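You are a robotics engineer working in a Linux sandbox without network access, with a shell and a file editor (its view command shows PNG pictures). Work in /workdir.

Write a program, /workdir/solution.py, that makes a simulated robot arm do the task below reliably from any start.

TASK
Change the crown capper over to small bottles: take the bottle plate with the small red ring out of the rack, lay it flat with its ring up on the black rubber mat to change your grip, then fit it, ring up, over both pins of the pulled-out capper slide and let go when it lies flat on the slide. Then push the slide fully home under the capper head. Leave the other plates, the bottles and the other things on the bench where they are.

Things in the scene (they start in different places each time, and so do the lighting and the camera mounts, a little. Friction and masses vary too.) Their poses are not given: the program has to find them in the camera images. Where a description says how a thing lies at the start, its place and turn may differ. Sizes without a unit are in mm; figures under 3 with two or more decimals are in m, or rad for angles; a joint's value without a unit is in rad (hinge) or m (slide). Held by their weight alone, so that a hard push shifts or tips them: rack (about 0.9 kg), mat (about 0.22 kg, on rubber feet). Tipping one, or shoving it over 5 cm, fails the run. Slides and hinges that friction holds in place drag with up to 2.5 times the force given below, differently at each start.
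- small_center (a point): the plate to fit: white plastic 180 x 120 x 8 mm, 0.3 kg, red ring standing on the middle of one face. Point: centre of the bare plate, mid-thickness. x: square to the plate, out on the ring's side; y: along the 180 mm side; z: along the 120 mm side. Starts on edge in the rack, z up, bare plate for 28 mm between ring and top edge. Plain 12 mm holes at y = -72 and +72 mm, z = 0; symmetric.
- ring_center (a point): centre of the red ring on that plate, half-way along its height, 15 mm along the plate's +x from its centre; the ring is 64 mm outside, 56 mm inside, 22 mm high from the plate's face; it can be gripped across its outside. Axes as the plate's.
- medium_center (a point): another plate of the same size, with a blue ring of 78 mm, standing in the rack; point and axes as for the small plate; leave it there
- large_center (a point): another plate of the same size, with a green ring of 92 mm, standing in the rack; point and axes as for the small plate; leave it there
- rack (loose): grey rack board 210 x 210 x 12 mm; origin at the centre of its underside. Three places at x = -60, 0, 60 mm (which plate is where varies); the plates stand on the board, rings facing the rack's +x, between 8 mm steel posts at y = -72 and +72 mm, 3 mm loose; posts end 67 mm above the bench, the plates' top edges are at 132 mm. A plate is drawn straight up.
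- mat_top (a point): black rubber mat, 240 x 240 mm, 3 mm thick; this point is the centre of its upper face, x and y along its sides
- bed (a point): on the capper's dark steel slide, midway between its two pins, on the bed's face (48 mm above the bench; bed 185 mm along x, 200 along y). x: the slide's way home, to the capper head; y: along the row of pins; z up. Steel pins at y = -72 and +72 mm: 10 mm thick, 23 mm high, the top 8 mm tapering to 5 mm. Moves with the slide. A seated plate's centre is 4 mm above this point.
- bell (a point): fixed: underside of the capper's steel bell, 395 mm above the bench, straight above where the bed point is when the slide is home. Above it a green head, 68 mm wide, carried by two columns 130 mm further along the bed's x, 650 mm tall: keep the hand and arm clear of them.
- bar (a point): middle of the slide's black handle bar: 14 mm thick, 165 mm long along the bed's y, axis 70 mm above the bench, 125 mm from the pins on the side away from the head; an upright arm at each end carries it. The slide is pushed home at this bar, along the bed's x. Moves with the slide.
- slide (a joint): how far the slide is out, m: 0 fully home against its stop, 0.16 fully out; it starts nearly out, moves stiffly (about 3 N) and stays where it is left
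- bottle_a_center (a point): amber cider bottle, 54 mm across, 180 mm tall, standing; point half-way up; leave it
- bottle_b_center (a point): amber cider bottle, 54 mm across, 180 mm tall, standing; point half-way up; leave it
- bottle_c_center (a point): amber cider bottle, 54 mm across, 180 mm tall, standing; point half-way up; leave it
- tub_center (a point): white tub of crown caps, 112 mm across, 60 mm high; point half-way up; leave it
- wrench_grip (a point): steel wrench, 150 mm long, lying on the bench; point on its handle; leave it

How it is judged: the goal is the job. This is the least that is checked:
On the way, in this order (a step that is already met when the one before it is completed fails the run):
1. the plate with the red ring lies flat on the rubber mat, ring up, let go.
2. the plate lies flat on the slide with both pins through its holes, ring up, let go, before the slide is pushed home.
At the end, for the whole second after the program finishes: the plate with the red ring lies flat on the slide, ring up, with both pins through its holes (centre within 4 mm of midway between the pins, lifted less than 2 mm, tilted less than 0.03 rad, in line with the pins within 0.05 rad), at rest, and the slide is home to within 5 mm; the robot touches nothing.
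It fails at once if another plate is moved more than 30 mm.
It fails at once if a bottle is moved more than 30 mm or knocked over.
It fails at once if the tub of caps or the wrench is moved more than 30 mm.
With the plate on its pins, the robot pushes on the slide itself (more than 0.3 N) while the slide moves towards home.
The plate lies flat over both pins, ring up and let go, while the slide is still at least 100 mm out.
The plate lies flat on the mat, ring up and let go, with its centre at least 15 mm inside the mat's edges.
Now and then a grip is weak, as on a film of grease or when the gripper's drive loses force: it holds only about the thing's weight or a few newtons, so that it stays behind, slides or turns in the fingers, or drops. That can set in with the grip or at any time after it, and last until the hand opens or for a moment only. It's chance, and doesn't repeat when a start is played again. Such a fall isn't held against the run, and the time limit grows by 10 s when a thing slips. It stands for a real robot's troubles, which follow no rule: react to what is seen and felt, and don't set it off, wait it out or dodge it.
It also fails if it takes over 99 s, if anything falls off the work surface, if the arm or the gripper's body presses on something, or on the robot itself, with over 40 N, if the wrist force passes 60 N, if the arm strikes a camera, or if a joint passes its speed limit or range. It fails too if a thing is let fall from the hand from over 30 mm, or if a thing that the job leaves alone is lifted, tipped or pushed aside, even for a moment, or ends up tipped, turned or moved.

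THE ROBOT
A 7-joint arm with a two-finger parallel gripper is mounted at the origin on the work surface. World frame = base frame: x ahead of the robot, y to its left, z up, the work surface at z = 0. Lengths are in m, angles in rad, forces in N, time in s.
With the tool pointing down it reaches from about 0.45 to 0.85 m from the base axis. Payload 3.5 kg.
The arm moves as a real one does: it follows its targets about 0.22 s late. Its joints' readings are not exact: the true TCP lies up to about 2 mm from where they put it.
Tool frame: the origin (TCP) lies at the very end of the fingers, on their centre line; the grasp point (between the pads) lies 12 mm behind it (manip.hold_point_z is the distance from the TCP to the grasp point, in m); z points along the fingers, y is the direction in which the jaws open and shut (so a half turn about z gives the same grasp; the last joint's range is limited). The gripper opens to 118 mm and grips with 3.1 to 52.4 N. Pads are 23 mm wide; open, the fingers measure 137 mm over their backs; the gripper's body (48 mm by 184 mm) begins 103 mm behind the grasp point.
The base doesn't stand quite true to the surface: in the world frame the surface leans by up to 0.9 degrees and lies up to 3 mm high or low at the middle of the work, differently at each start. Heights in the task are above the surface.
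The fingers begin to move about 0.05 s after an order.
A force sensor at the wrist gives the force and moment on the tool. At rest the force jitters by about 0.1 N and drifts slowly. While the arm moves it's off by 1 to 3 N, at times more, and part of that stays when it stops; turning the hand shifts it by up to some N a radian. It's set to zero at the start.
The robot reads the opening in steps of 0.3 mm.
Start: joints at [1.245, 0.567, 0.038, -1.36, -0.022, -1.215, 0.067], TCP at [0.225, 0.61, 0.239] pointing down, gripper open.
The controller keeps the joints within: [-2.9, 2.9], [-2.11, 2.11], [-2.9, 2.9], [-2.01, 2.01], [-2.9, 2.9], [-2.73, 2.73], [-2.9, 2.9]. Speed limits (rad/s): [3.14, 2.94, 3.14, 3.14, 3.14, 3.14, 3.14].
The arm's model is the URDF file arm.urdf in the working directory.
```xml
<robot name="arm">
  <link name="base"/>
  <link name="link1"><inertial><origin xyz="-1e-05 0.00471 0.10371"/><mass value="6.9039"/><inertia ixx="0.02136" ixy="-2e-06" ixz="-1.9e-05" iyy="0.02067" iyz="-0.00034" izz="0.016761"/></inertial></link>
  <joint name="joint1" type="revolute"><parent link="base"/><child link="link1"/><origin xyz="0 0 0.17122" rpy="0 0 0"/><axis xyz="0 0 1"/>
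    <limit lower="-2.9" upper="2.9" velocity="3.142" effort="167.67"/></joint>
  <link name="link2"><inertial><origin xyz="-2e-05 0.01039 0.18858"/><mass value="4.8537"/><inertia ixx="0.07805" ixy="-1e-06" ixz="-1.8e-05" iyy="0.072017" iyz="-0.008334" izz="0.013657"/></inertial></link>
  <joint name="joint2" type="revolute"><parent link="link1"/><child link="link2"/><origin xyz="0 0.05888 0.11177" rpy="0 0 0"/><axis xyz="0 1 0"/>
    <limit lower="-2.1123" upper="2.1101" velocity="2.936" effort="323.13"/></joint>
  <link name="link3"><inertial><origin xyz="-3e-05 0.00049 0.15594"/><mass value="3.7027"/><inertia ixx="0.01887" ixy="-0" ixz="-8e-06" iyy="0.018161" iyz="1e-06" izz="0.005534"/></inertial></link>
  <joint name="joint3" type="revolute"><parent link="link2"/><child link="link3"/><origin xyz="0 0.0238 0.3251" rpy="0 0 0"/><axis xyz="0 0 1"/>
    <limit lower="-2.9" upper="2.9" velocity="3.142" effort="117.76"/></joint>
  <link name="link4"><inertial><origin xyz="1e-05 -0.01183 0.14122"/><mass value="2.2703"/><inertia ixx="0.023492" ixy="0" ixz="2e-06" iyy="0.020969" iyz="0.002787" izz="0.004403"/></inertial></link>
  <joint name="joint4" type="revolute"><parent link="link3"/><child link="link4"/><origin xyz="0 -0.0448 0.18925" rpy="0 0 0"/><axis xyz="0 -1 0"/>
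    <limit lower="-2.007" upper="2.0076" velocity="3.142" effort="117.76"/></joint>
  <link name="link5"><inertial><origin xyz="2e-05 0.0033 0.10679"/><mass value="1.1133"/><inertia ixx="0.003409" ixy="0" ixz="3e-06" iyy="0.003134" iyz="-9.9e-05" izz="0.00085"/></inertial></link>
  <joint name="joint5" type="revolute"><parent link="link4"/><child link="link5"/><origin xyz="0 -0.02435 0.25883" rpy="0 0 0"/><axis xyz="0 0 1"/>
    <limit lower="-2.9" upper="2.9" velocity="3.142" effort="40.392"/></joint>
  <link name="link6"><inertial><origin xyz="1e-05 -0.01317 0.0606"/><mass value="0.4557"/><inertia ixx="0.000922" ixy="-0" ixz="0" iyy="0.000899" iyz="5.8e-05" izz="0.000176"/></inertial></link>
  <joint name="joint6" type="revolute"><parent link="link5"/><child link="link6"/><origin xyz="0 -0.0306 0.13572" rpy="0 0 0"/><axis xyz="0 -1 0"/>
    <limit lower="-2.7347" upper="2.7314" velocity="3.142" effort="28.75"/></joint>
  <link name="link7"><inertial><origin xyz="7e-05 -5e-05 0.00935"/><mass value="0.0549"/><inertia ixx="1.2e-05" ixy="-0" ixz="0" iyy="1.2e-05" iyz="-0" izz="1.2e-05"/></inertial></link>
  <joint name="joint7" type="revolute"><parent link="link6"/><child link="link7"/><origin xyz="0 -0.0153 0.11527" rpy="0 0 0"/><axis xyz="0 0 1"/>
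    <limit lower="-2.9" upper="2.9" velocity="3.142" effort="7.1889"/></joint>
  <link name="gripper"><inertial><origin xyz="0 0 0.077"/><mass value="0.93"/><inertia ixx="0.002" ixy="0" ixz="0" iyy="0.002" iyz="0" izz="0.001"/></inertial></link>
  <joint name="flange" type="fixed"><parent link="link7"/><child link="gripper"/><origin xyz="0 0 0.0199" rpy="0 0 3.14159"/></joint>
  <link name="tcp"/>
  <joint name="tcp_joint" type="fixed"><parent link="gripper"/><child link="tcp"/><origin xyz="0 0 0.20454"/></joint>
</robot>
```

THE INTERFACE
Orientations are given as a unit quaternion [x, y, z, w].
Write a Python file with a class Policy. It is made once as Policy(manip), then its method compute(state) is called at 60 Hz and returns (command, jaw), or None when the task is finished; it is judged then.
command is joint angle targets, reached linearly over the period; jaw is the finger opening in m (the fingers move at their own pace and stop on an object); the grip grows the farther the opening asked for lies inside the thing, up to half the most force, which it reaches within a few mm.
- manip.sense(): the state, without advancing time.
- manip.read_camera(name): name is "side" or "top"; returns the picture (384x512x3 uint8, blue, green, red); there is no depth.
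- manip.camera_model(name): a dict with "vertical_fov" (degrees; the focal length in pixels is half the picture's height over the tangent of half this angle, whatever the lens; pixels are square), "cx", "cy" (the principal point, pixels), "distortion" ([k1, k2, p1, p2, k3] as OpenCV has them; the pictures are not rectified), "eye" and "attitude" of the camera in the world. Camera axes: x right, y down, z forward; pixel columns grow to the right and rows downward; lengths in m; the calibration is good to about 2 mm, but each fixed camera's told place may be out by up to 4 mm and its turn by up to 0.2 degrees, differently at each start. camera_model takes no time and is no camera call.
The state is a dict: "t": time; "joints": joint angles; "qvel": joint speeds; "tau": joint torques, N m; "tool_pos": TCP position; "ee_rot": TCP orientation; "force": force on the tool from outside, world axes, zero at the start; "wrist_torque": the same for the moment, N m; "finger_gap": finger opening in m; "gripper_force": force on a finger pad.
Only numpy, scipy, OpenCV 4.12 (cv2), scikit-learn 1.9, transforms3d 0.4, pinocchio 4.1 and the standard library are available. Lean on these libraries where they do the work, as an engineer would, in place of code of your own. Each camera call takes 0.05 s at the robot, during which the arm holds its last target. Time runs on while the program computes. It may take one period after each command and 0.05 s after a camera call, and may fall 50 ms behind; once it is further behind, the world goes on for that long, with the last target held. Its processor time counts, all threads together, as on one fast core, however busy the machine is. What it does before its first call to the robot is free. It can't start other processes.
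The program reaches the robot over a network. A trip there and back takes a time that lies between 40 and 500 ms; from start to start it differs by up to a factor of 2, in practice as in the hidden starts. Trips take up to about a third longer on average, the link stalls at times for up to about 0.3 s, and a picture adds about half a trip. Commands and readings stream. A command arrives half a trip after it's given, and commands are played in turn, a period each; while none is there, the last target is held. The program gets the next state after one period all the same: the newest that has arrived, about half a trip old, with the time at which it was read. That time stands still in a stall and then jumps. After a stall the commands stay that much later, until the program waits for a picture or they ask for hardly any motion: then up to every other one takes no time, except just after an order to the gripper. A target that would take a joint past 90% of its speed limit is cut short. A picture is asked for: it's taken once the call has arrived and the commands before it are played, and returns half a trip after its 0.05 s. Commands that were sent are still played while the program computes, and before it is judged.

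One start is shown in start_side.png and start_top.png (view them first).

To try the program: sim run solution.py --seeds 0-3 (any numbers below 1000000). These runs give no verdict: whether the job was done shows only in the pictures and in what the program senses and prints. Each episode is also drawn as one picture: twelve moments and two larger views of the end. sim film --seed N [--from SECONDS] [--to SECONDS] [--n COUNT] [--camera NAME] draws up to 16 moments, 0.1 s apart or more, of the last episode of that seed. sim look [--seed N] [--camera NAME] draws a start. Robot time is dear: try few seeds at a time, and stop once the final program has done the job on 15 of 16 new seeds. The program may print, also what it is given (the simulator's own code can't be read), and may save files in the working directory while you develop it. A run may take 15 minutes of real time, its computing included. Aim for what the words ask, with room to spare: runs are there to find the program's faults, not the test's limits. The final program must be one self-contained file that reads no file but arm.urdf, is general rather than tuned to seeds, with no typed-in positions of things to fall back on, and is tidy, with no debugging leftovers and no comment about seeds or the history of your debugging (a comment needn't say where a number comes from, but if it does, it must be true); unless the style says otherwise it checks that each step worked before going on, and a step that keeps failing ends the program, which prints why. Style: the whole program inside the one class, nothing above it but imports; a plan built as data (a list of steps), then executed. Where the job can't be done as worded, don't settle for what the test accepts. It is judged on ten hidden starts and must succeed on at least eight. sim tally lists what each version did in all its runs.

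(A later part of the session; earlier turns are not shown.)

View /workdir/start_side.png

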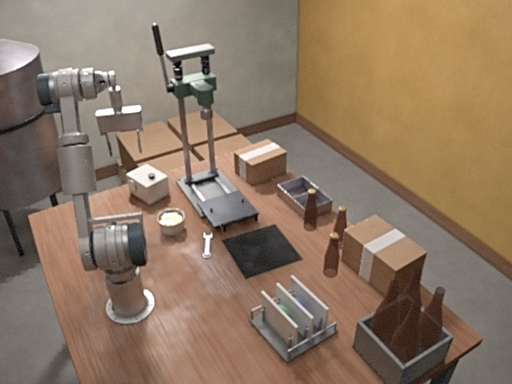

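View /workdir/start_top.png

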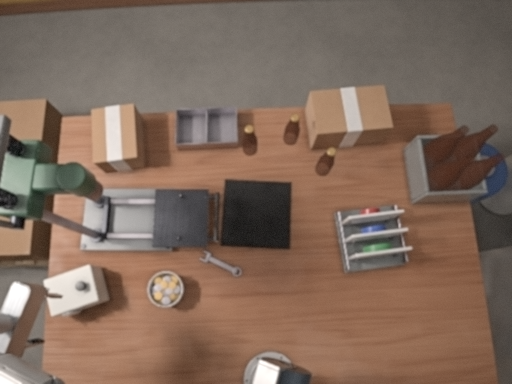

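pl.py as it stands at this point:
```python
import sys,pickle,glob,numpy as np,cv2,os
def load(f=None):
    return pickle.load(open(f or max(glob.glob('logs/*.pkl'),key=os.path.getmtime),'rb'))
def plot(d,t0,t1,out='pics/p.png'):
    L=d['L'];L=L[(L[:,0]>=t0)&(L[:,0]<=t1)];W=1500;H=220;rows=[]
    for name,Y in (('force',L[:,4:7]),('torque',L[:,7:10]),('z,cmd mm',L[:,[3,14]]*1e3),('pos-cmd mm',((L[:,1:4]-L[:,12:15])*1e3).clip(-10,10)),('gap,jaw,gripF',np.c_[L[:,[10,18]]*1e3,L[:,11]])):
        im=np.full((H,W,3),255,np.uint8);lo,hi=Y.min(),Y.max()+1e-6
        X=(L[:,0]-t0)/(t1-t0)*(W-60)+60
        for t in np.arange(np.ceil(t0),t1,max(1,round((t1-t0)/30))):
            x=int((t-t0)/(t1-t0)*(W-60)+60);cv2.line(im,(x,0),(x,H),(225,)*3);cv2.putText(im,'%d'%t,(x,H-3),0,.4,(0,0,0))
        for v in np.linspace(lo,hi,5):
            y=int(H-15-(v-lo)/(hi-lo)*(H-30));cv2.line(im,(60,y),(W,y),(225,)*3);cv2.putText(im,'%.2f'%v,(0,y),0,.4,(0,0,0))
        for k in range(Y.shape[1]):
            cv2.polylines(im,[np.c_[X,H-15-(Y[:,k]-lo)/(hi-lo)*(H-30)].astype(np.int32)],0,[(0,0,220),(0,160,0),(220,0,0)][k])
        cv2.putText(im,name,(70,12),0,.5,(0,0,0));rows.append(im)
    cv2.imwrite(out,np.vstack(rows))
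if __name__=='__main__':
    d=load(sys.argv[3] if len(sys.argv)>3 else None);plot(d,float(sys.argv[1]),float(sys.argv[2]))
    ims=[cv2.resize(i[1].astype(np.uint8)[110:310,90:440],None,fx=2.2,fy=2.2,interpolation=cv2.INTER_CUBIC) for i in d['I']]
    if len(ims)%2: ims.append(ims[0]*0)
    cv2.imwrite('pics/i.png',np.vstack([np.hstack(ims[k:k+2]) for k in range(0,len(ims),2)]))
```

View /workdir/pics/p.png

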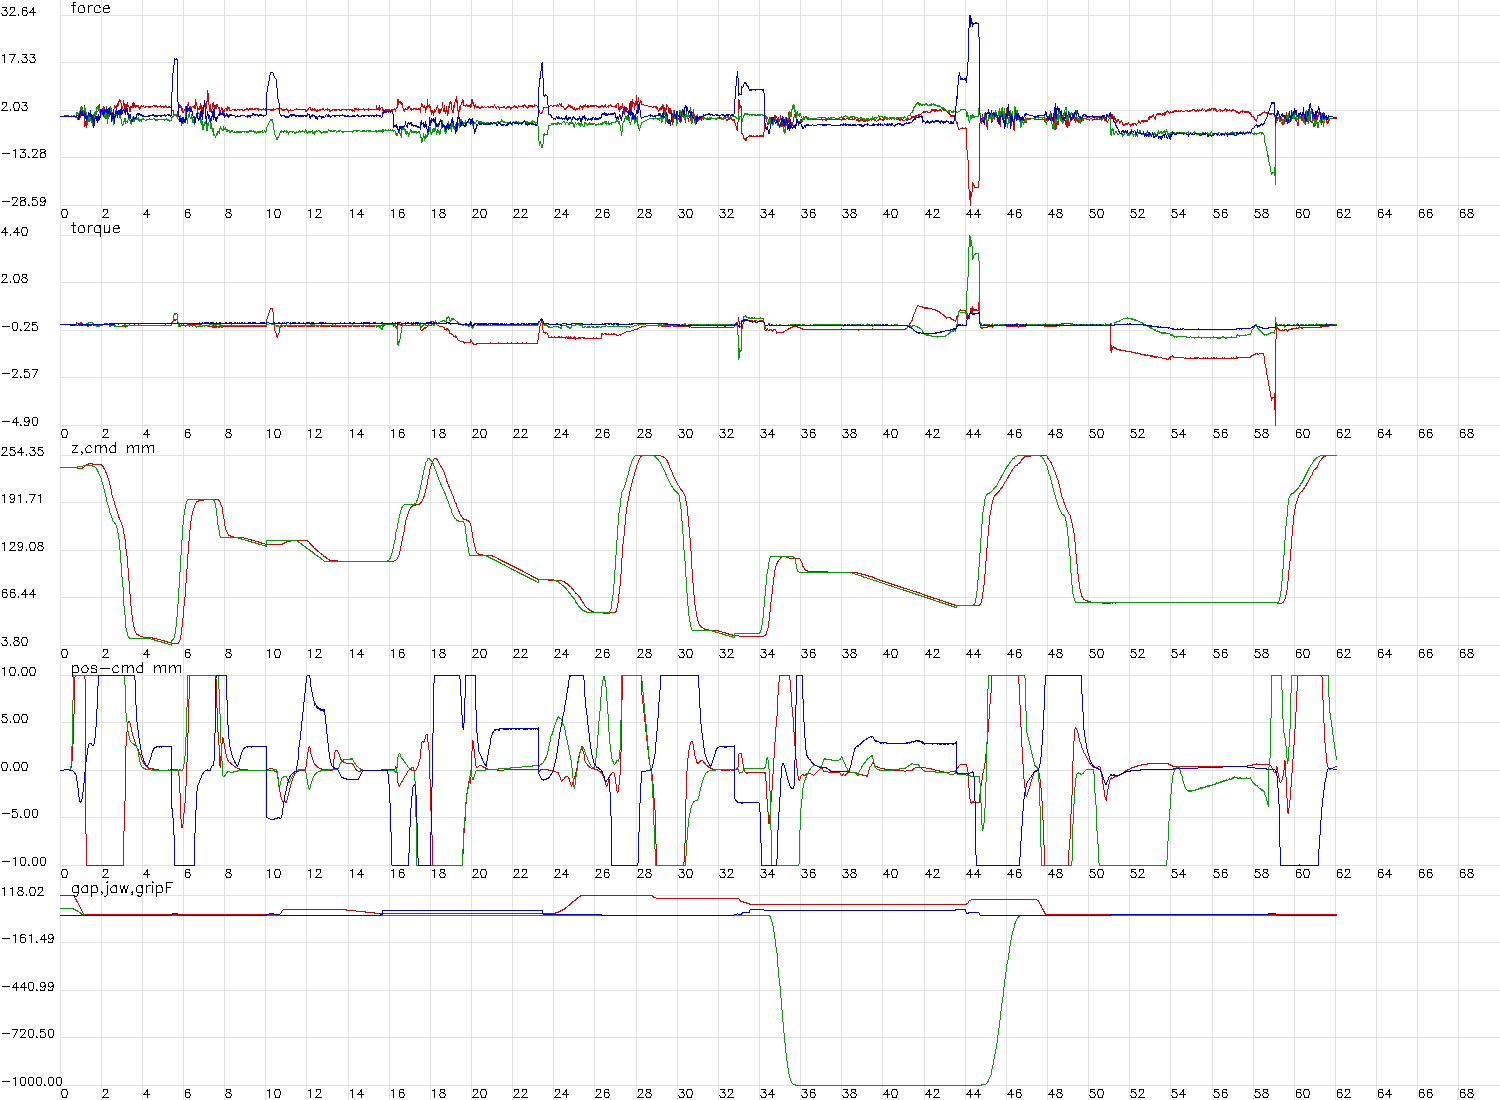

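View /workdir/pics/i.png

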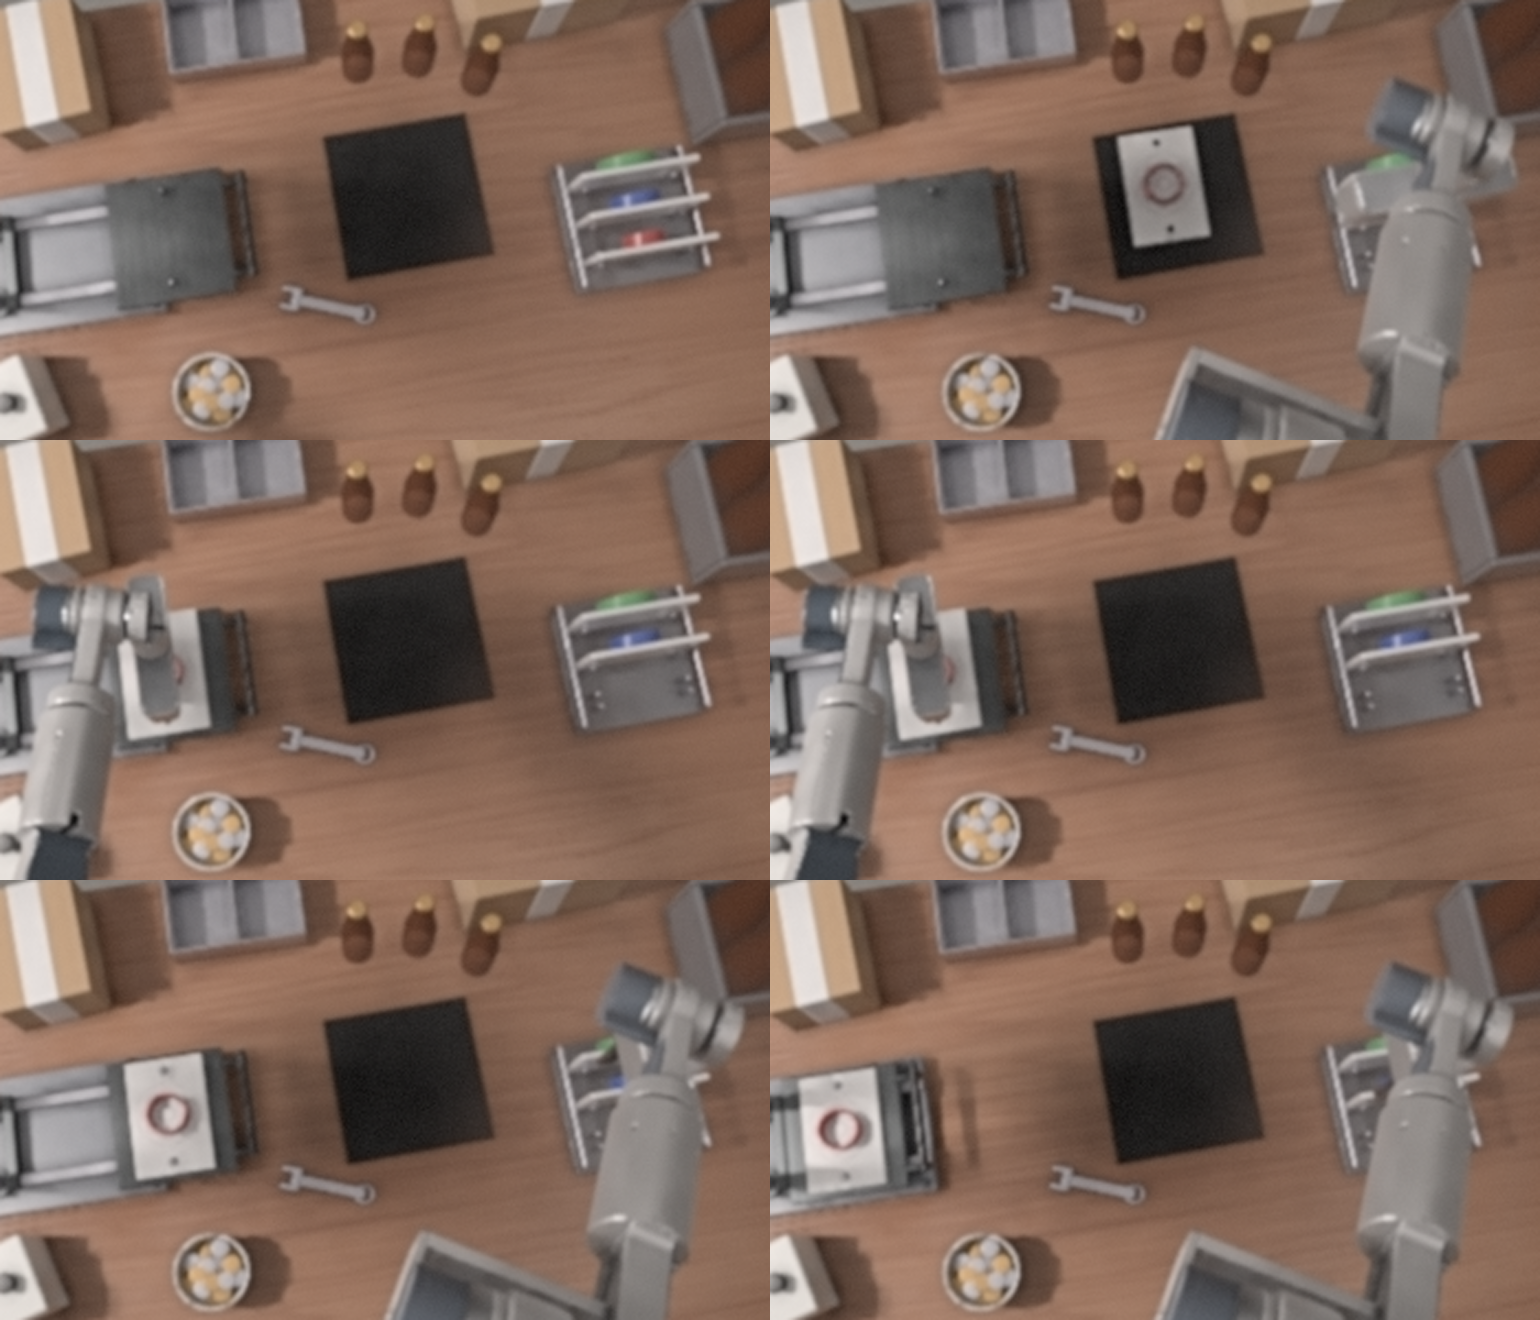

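```bash
cd /workdir; sed -i 's/L\[:,\[10,18\]\]/L[:,[10,19]]/' pl.py; python3 -c "
from pl import *
np.set_printoptions(precision=2,suppress=True,linewidth=220)
L=load()['L']
for a,b in ((9.8,11.6),(32.3,34.2),(43.1,44.6)):
  K=L[(L[:,0]>a)&(L[:,0]<b)][::5];print(np.c_[K[:,0],K[:,3]*1e3,(K[:,1:4]-K[:,12:15])*1e3,K[:,4:7],K[:,10]*1e3,K[:,11],(K[:,20:]-K[0,20:])*1e3])"
```

```text
[[  9.82 138.19  -0.01  -0.01   2.44   2.11  -4.87   0.53   0.51   0.     0.     0.     0.     0.     0.     0.     0.  ]
 [  9.89 137.59  -0.01  -0.01   2.51   2.43  -5.19   0.23   0.51   0.    -0.     0.78   0.    -0.59  -0.     1.38  -0.  ]
 [  9.97 136.93  -0.01  -0.01   2.51   1.92  -4.79   0.3    0.51   0.    -0.     1.65  -0.    -1.24  -0.01   2.9   -0.  ]
 [ 10.06 136.41   0.04  -0.04  -5.05   2.27  -3.95   7.12   0.51   3.32   0.01   2.39   0.    -1.64  -0.     4.08   0.  ]
 [ 10.3  136.28   0.15  -0.07  -5.18   1.95  -1.22  14.19   0.51   6.77   0.04   2.64   0.03  -1.59   0.04   4.42   0.01]
 [ 10.38 136.3   -0.02  -0.03  -5.16   1.88  -4.05  13.47   0.51   6.22   0.     2.65  -0.03  -1.57  -0.03   3.91  -0.  ]
 [ 10.47 136.31  -0.16   0.03  -5.15   2.22  -6.25  12.15   0.51   5.72  -0.02   2.65  -0.07  -1.53  -0.1    3.43  -0.  ]
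 [ 10.55 136.37  -0.36  -0.12  -5.09   2.37  -7.4    8.25   0.51   3.87  -0.03   2.52  -0.08  -1.56  -0.12   3.22  -0.  ]
 [ 10.63 136.44  -1.62  -1.44  -5.02   2.21  -6.67   4.92   0.51   2.33  -0.03   2.36  -0.06  -1.61  -0.09   2.53  -0.  ]
 [ 10.72 136.37  -2.51  -1.42  -5.09   2.62  -5.24   0.29   8.19   0.     0.     2.42   0.01  -1.72   0.     0.59   0.  ]
 [ 10.8  136.82  -3.21  -0.84  -4.64   1.79  -5.03   0.11  25.34   0.    -0.01   1.59  -0.    -1.72  -0.    -2.46   0.79]
 [ 10.88 138.    -3.33  -0.73  -3.46   2.17  -5.15   0.35  32.51   0.    -0.    -0.58  -0.    -1.72  -0.    -3.87   2.32]
 [ 10.97 139.11  -3.38  -0.69  -2.35   2.25  -4.93  -0.36  33.79   0.    -0.    -2.64  -0.    -1.72  -0.    -4.93   3.62]
 [ 11.05 139.87  -3.09  -0.93  -1.59   2.05  -4.98  -0.22  34.05   0.     0.    -3.6    0.    -0.93  -0.    -5.62   4.25]
 [ 11.13 140.58  -2.31  -1.3   -0.88   1.76  -4.95  -0.19  34.05   0.     0.43  -4.13   0.     0.5   -0.    -5.94   4.63]
 [ 11.22 140.91  -1.6   -0.98  -0.55   1.73  -4.96   0.51  34.05   0.     1.72  -4.39  -0.     1.15  -0.    -6.31   4.82]
 [ 11.3  141.1   -1.02  -0.6   -0.36   1.79  -4.88   0.28  34.05   0.     2.94  -4.53   0.     1.52  -0.    -6.55   4.92]
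 [ 11.38 141.22  -0.59  -0.32  -0.24   2.3   -5.33   0.42  34.05   0.     3.85  -4.62  -0.     1.78   0.    -6.71   4.97]
 [ 11.47 141.31  -0.32  -0.14  -0.15   2.3   -5.12   0.05  34.05   0.     4.43  -4.68  -0.     1.95  -0.    -6.82   4.99]
 [ 11.55 141.36  -0.15  -0.04   0.91   2.14  -5.23   0.19  34.05   0.     4.77  -4.72  -0.     2.07   0.    -6.9    4.99]]
[[ 32.32  19.86  -0.01   0.04   2.47  -0.68  -0.43   0.05 100.1    0.     0.     0.     0.     0.     0.     0.     0.  ]
 [ 32.4   19.21  -0.01   0.05   2.49  -0.93  -0.32   0.28 100.1    0.     0.     1.04  -0.    -0.21   0.35   1.23  -0.44]
 [ 32.48  18.55  -0.     0.05   2.5   -1.12  -0.18   0.66 100.1    0.     0.     2.1    0.    -0.41   0.69   2.47  -0.89]
 [ 32.58  17.82   0.     0.05   2.44  -0.74  -0.37   0.36 100.1    0.     0.     3.27  -0.    -0.63   1.08   3.84  -1.39]
 [ 32.65  17.22  -0.     0.06   2.51  -1.02  -0.28   0.57 100.1    0.     0.     4.24  -0.    -0.81   1.39   4.95  -1.79]
 [ 32.73  16.56   0.01   0.06   2.51  -1.33  -0.01   0.26 100.1    0.     0.     5.31   0.    -1.01   1.73   6.2   -2.25]
 [ 32.83  15.98   0.07   0.05  -3.11  -2.64  -0.22   6.57 100.1    3.3    0.     6.29  -0.03  -1.07   2.1    7.29  -2.88]
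 [ 32.9   15.78   0.11   0.05  -3.31  -4.    -0.62  12.26 100.1    5.98  -0.     6.64  -0.06  -1.04   2.32   7.67  -3.36]
 [ 32.98  15.71   1.06  -0.02  -3.38   4.74   0.9    6.61  97.28   4.01   0.05   6.8    0.09  -0.8    2.47  10.13  -3.67]
 [ 33.07  15.65   1.75  -0.27  -3.44   3.39  -0.05   7.14  85.25   3.35   0.02   6.84   0.03  -0.88   2.45  12.44  -3.61]
 [ 33.15  15.61   1.41  -0.28  -3.48  -5.14  -0.11   9.7   79.87  10.14   0.     6.84  -0.05  -1.11   2.4   11.9   -3.67]
 [ 33.23  15.64   0.2    0.05  -3.45  -7.17   0.22  10.25  76.29  15.31   0.01   6.84  -0.04  -1.15   2.42   8.28  -3.68]
 [ 33.33  15.66  -0.29   0.19  -3.43  -7.8    0.55  10.98  72.7   16.72   0.01   6.84  -0.04  -1.16   2.43   6.82  -3.68]
 [ 33.4   15.65  -0.31   0.2   -3.44  -6.8    0.56   9.97  69.63  16.13   0.01   6.85  -0.02  -1.15   2.43   6.72  -3.68]
 [ 33.48  15.65  -0.31   0.2   -3.44  -6.46   0.63   8.91  66.56  15.15   0.02   6.86  -0.03  -1.15   2.43   6.74  -3.67]
 [ 33.57  15.64  -0.31   0.2   -3.45  -6.31   0.47   8.4   64.51  29.84   0.01   6.86  -0.03  -1.15   2.44   6.76  -3.63]
 [ 33.66  15.64  -0.31   0.2   -3.44  -6.4    0.39   8.59  64.51  29.84   0.01   6.86  -0.03  -1.15   2.44   6.75  -3.62]
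 [ 33.73  15.65  -0.31   0.2   -3.44  -6.34   0.56   8.61  64.51  29.84   0.01   6.86  -0.03  -1.16   2.44   6.75  -3.62]
 [ 33.82  15.65  -0.31   0.2   -3.44  -6.39   0.47   8.51  64.51  29.84   0.01   6.86  -0.03  -1.15   2.44   6.75  -3.62]
 [ 33.91  15.64  -0.31   0.2   -3.45  -6.28   0.46   8.57  64.51  29.84   0.01   6.86  -0.02  -1.16   2.44   6.75  -3.63]
 [ 33.98  15.64  -0.31   0.2   -3.53  -6.52   0.48   8.59  64.51  29.84   0.01   6.86  -0.03  -1.16   2.44   6.75  -3.62]
 [ 34.08  15.65  -0.31   0.2   -6.86  -6.34   0.33   8.71  64.51  29.84   0.01   6.86  -0.03  -1.15   2.44   6.75  -3.62]
 [ 34.15  15.64  -0.31   0.2  -18.73  -6.36   0.46   8.35  64.51  29.84   0.02   6.86  -0.03  -1.15   2.43   6.75  -3.62]]
[[ 43.12  59.91  -0.29  -0.25   2.75   1.83   1.49  -1.77  64.51  27.38   0.     0.     0.     0.     0.     0.     0.  ]
 [ 43.2   59.16  -0.23  -0.4    2.74   0.93   1.95  -1.76  64.51  27.36  -0.54   1.25   0.01  -0.26   1.58   0.15  -0.55]
 [ 43.28  58.41  -0.2   -0.47   2.74   0.2    1.79  -2.24  64.51  27.38  -0.78   2.51   0.01  -0.52   3.01   0.52  -1.27]
 [ 43.37  57.66  -0.19  -0.47   2.74   0.11   1.25  -2.14  64.51  27.43  -0.8    3.75   0.01  -0.78   4.34   1.05  -2.06]
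 [ 43.45  56.91  -0.18  -0.45   2.74   0.22   1.77  -1.86  64.51  27.82  -0.8    5.     0.    -1.05   5.7    1.6   -2.82]
 [ 43.53  56.28  -0.1   -0.32   2.86  -0.52   1.59   0.51  64.51  29.41  -0.79   6.11  -0.04  -1.15   7.13   2.08  -3.54]
 [ 43.62  56.11   0.17  -0.4   -0.3   -1.96   1.33   5.76  64.51  29.84  -0.78   6.91  -0.92  -1.16   8.51   2.14  -4.58]
 [ 43.7   56.06   0.4   -0.47  -0.35  -4.15   1.5   12.98  64.51  30.34  -0.75   7.56  -1.9   -1.13   9.75   1.99  -5.37]
 [ 43.78  56.07   0.54  -0.5   -0.34  -3.88   2.18  11.98  64.51  30.14  -0.74   7.81  -2.34  -1.12  10.3    1.99  -5.58]
 [ 43.88  56.07   0.54  -0.51  -0.34  -3.94   2.06  11.89  64.51  30.15  -0.74   7.81  -2.34  -1.12  10.3    1.99  -5.58]
 [ 43.95  56.07   0.54  -0.51  -0.34  -3.88   2.22  12.04  64.51  30.15  -0.74   7.81  -2.34  -1.12  10.3    1.99  -5.58]
 [ 44.03  56.07   0.54  -0.51  -0.34  -3.81   2.05  11.97  64.51  30.15  -0.74   7.81  -2.34  -1.13  10.3    1.99  -5.58]
 [ 44.12  55.99   0.05  -0.53  -0.42 -13.67   1.27  16.42  70.91   8.11  -0.63   7.8   -2.27  -1.49  10.17   1.1   -5.68]
 [ 44.21  56.03  -2.33  -0.62  -0.38 -24.46  -1.85  30.53  82.94  15.43  -0.58   7.64  -2.57  -2.72   9.96  -5.03  -5.61]
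 [ 44.28  56.19  -3.43  -0.66  -0.22 -24.17  -0.31  28.95  88.32  14.38  -0.55   7.64  -3.15  -3.1   10.03  -8.46  -5.67]
 [ 44.37  56.21  -3.34  -0.68  -0.2  -21.33   0.03  29.    89.6   14.33  -0.6    7.64  -3.19  -3.06  10.09  -8.31  -5.72]
 [ 44.46  56.2   -3.38  -0.68  -1.56 -22.86  -0.1   29.85  89.6   14.91  -0.58   7.64  -3.18  -3.08  10.06  -8.38  -5.71]
 [ 44.53  56.2   -3.38  -0.68 -10.27 -22.86  -0.12  30.    89.86  14.95  -0.58   7.64  -3.18  -3.09  10.06  -8.39  -5.71]]
```

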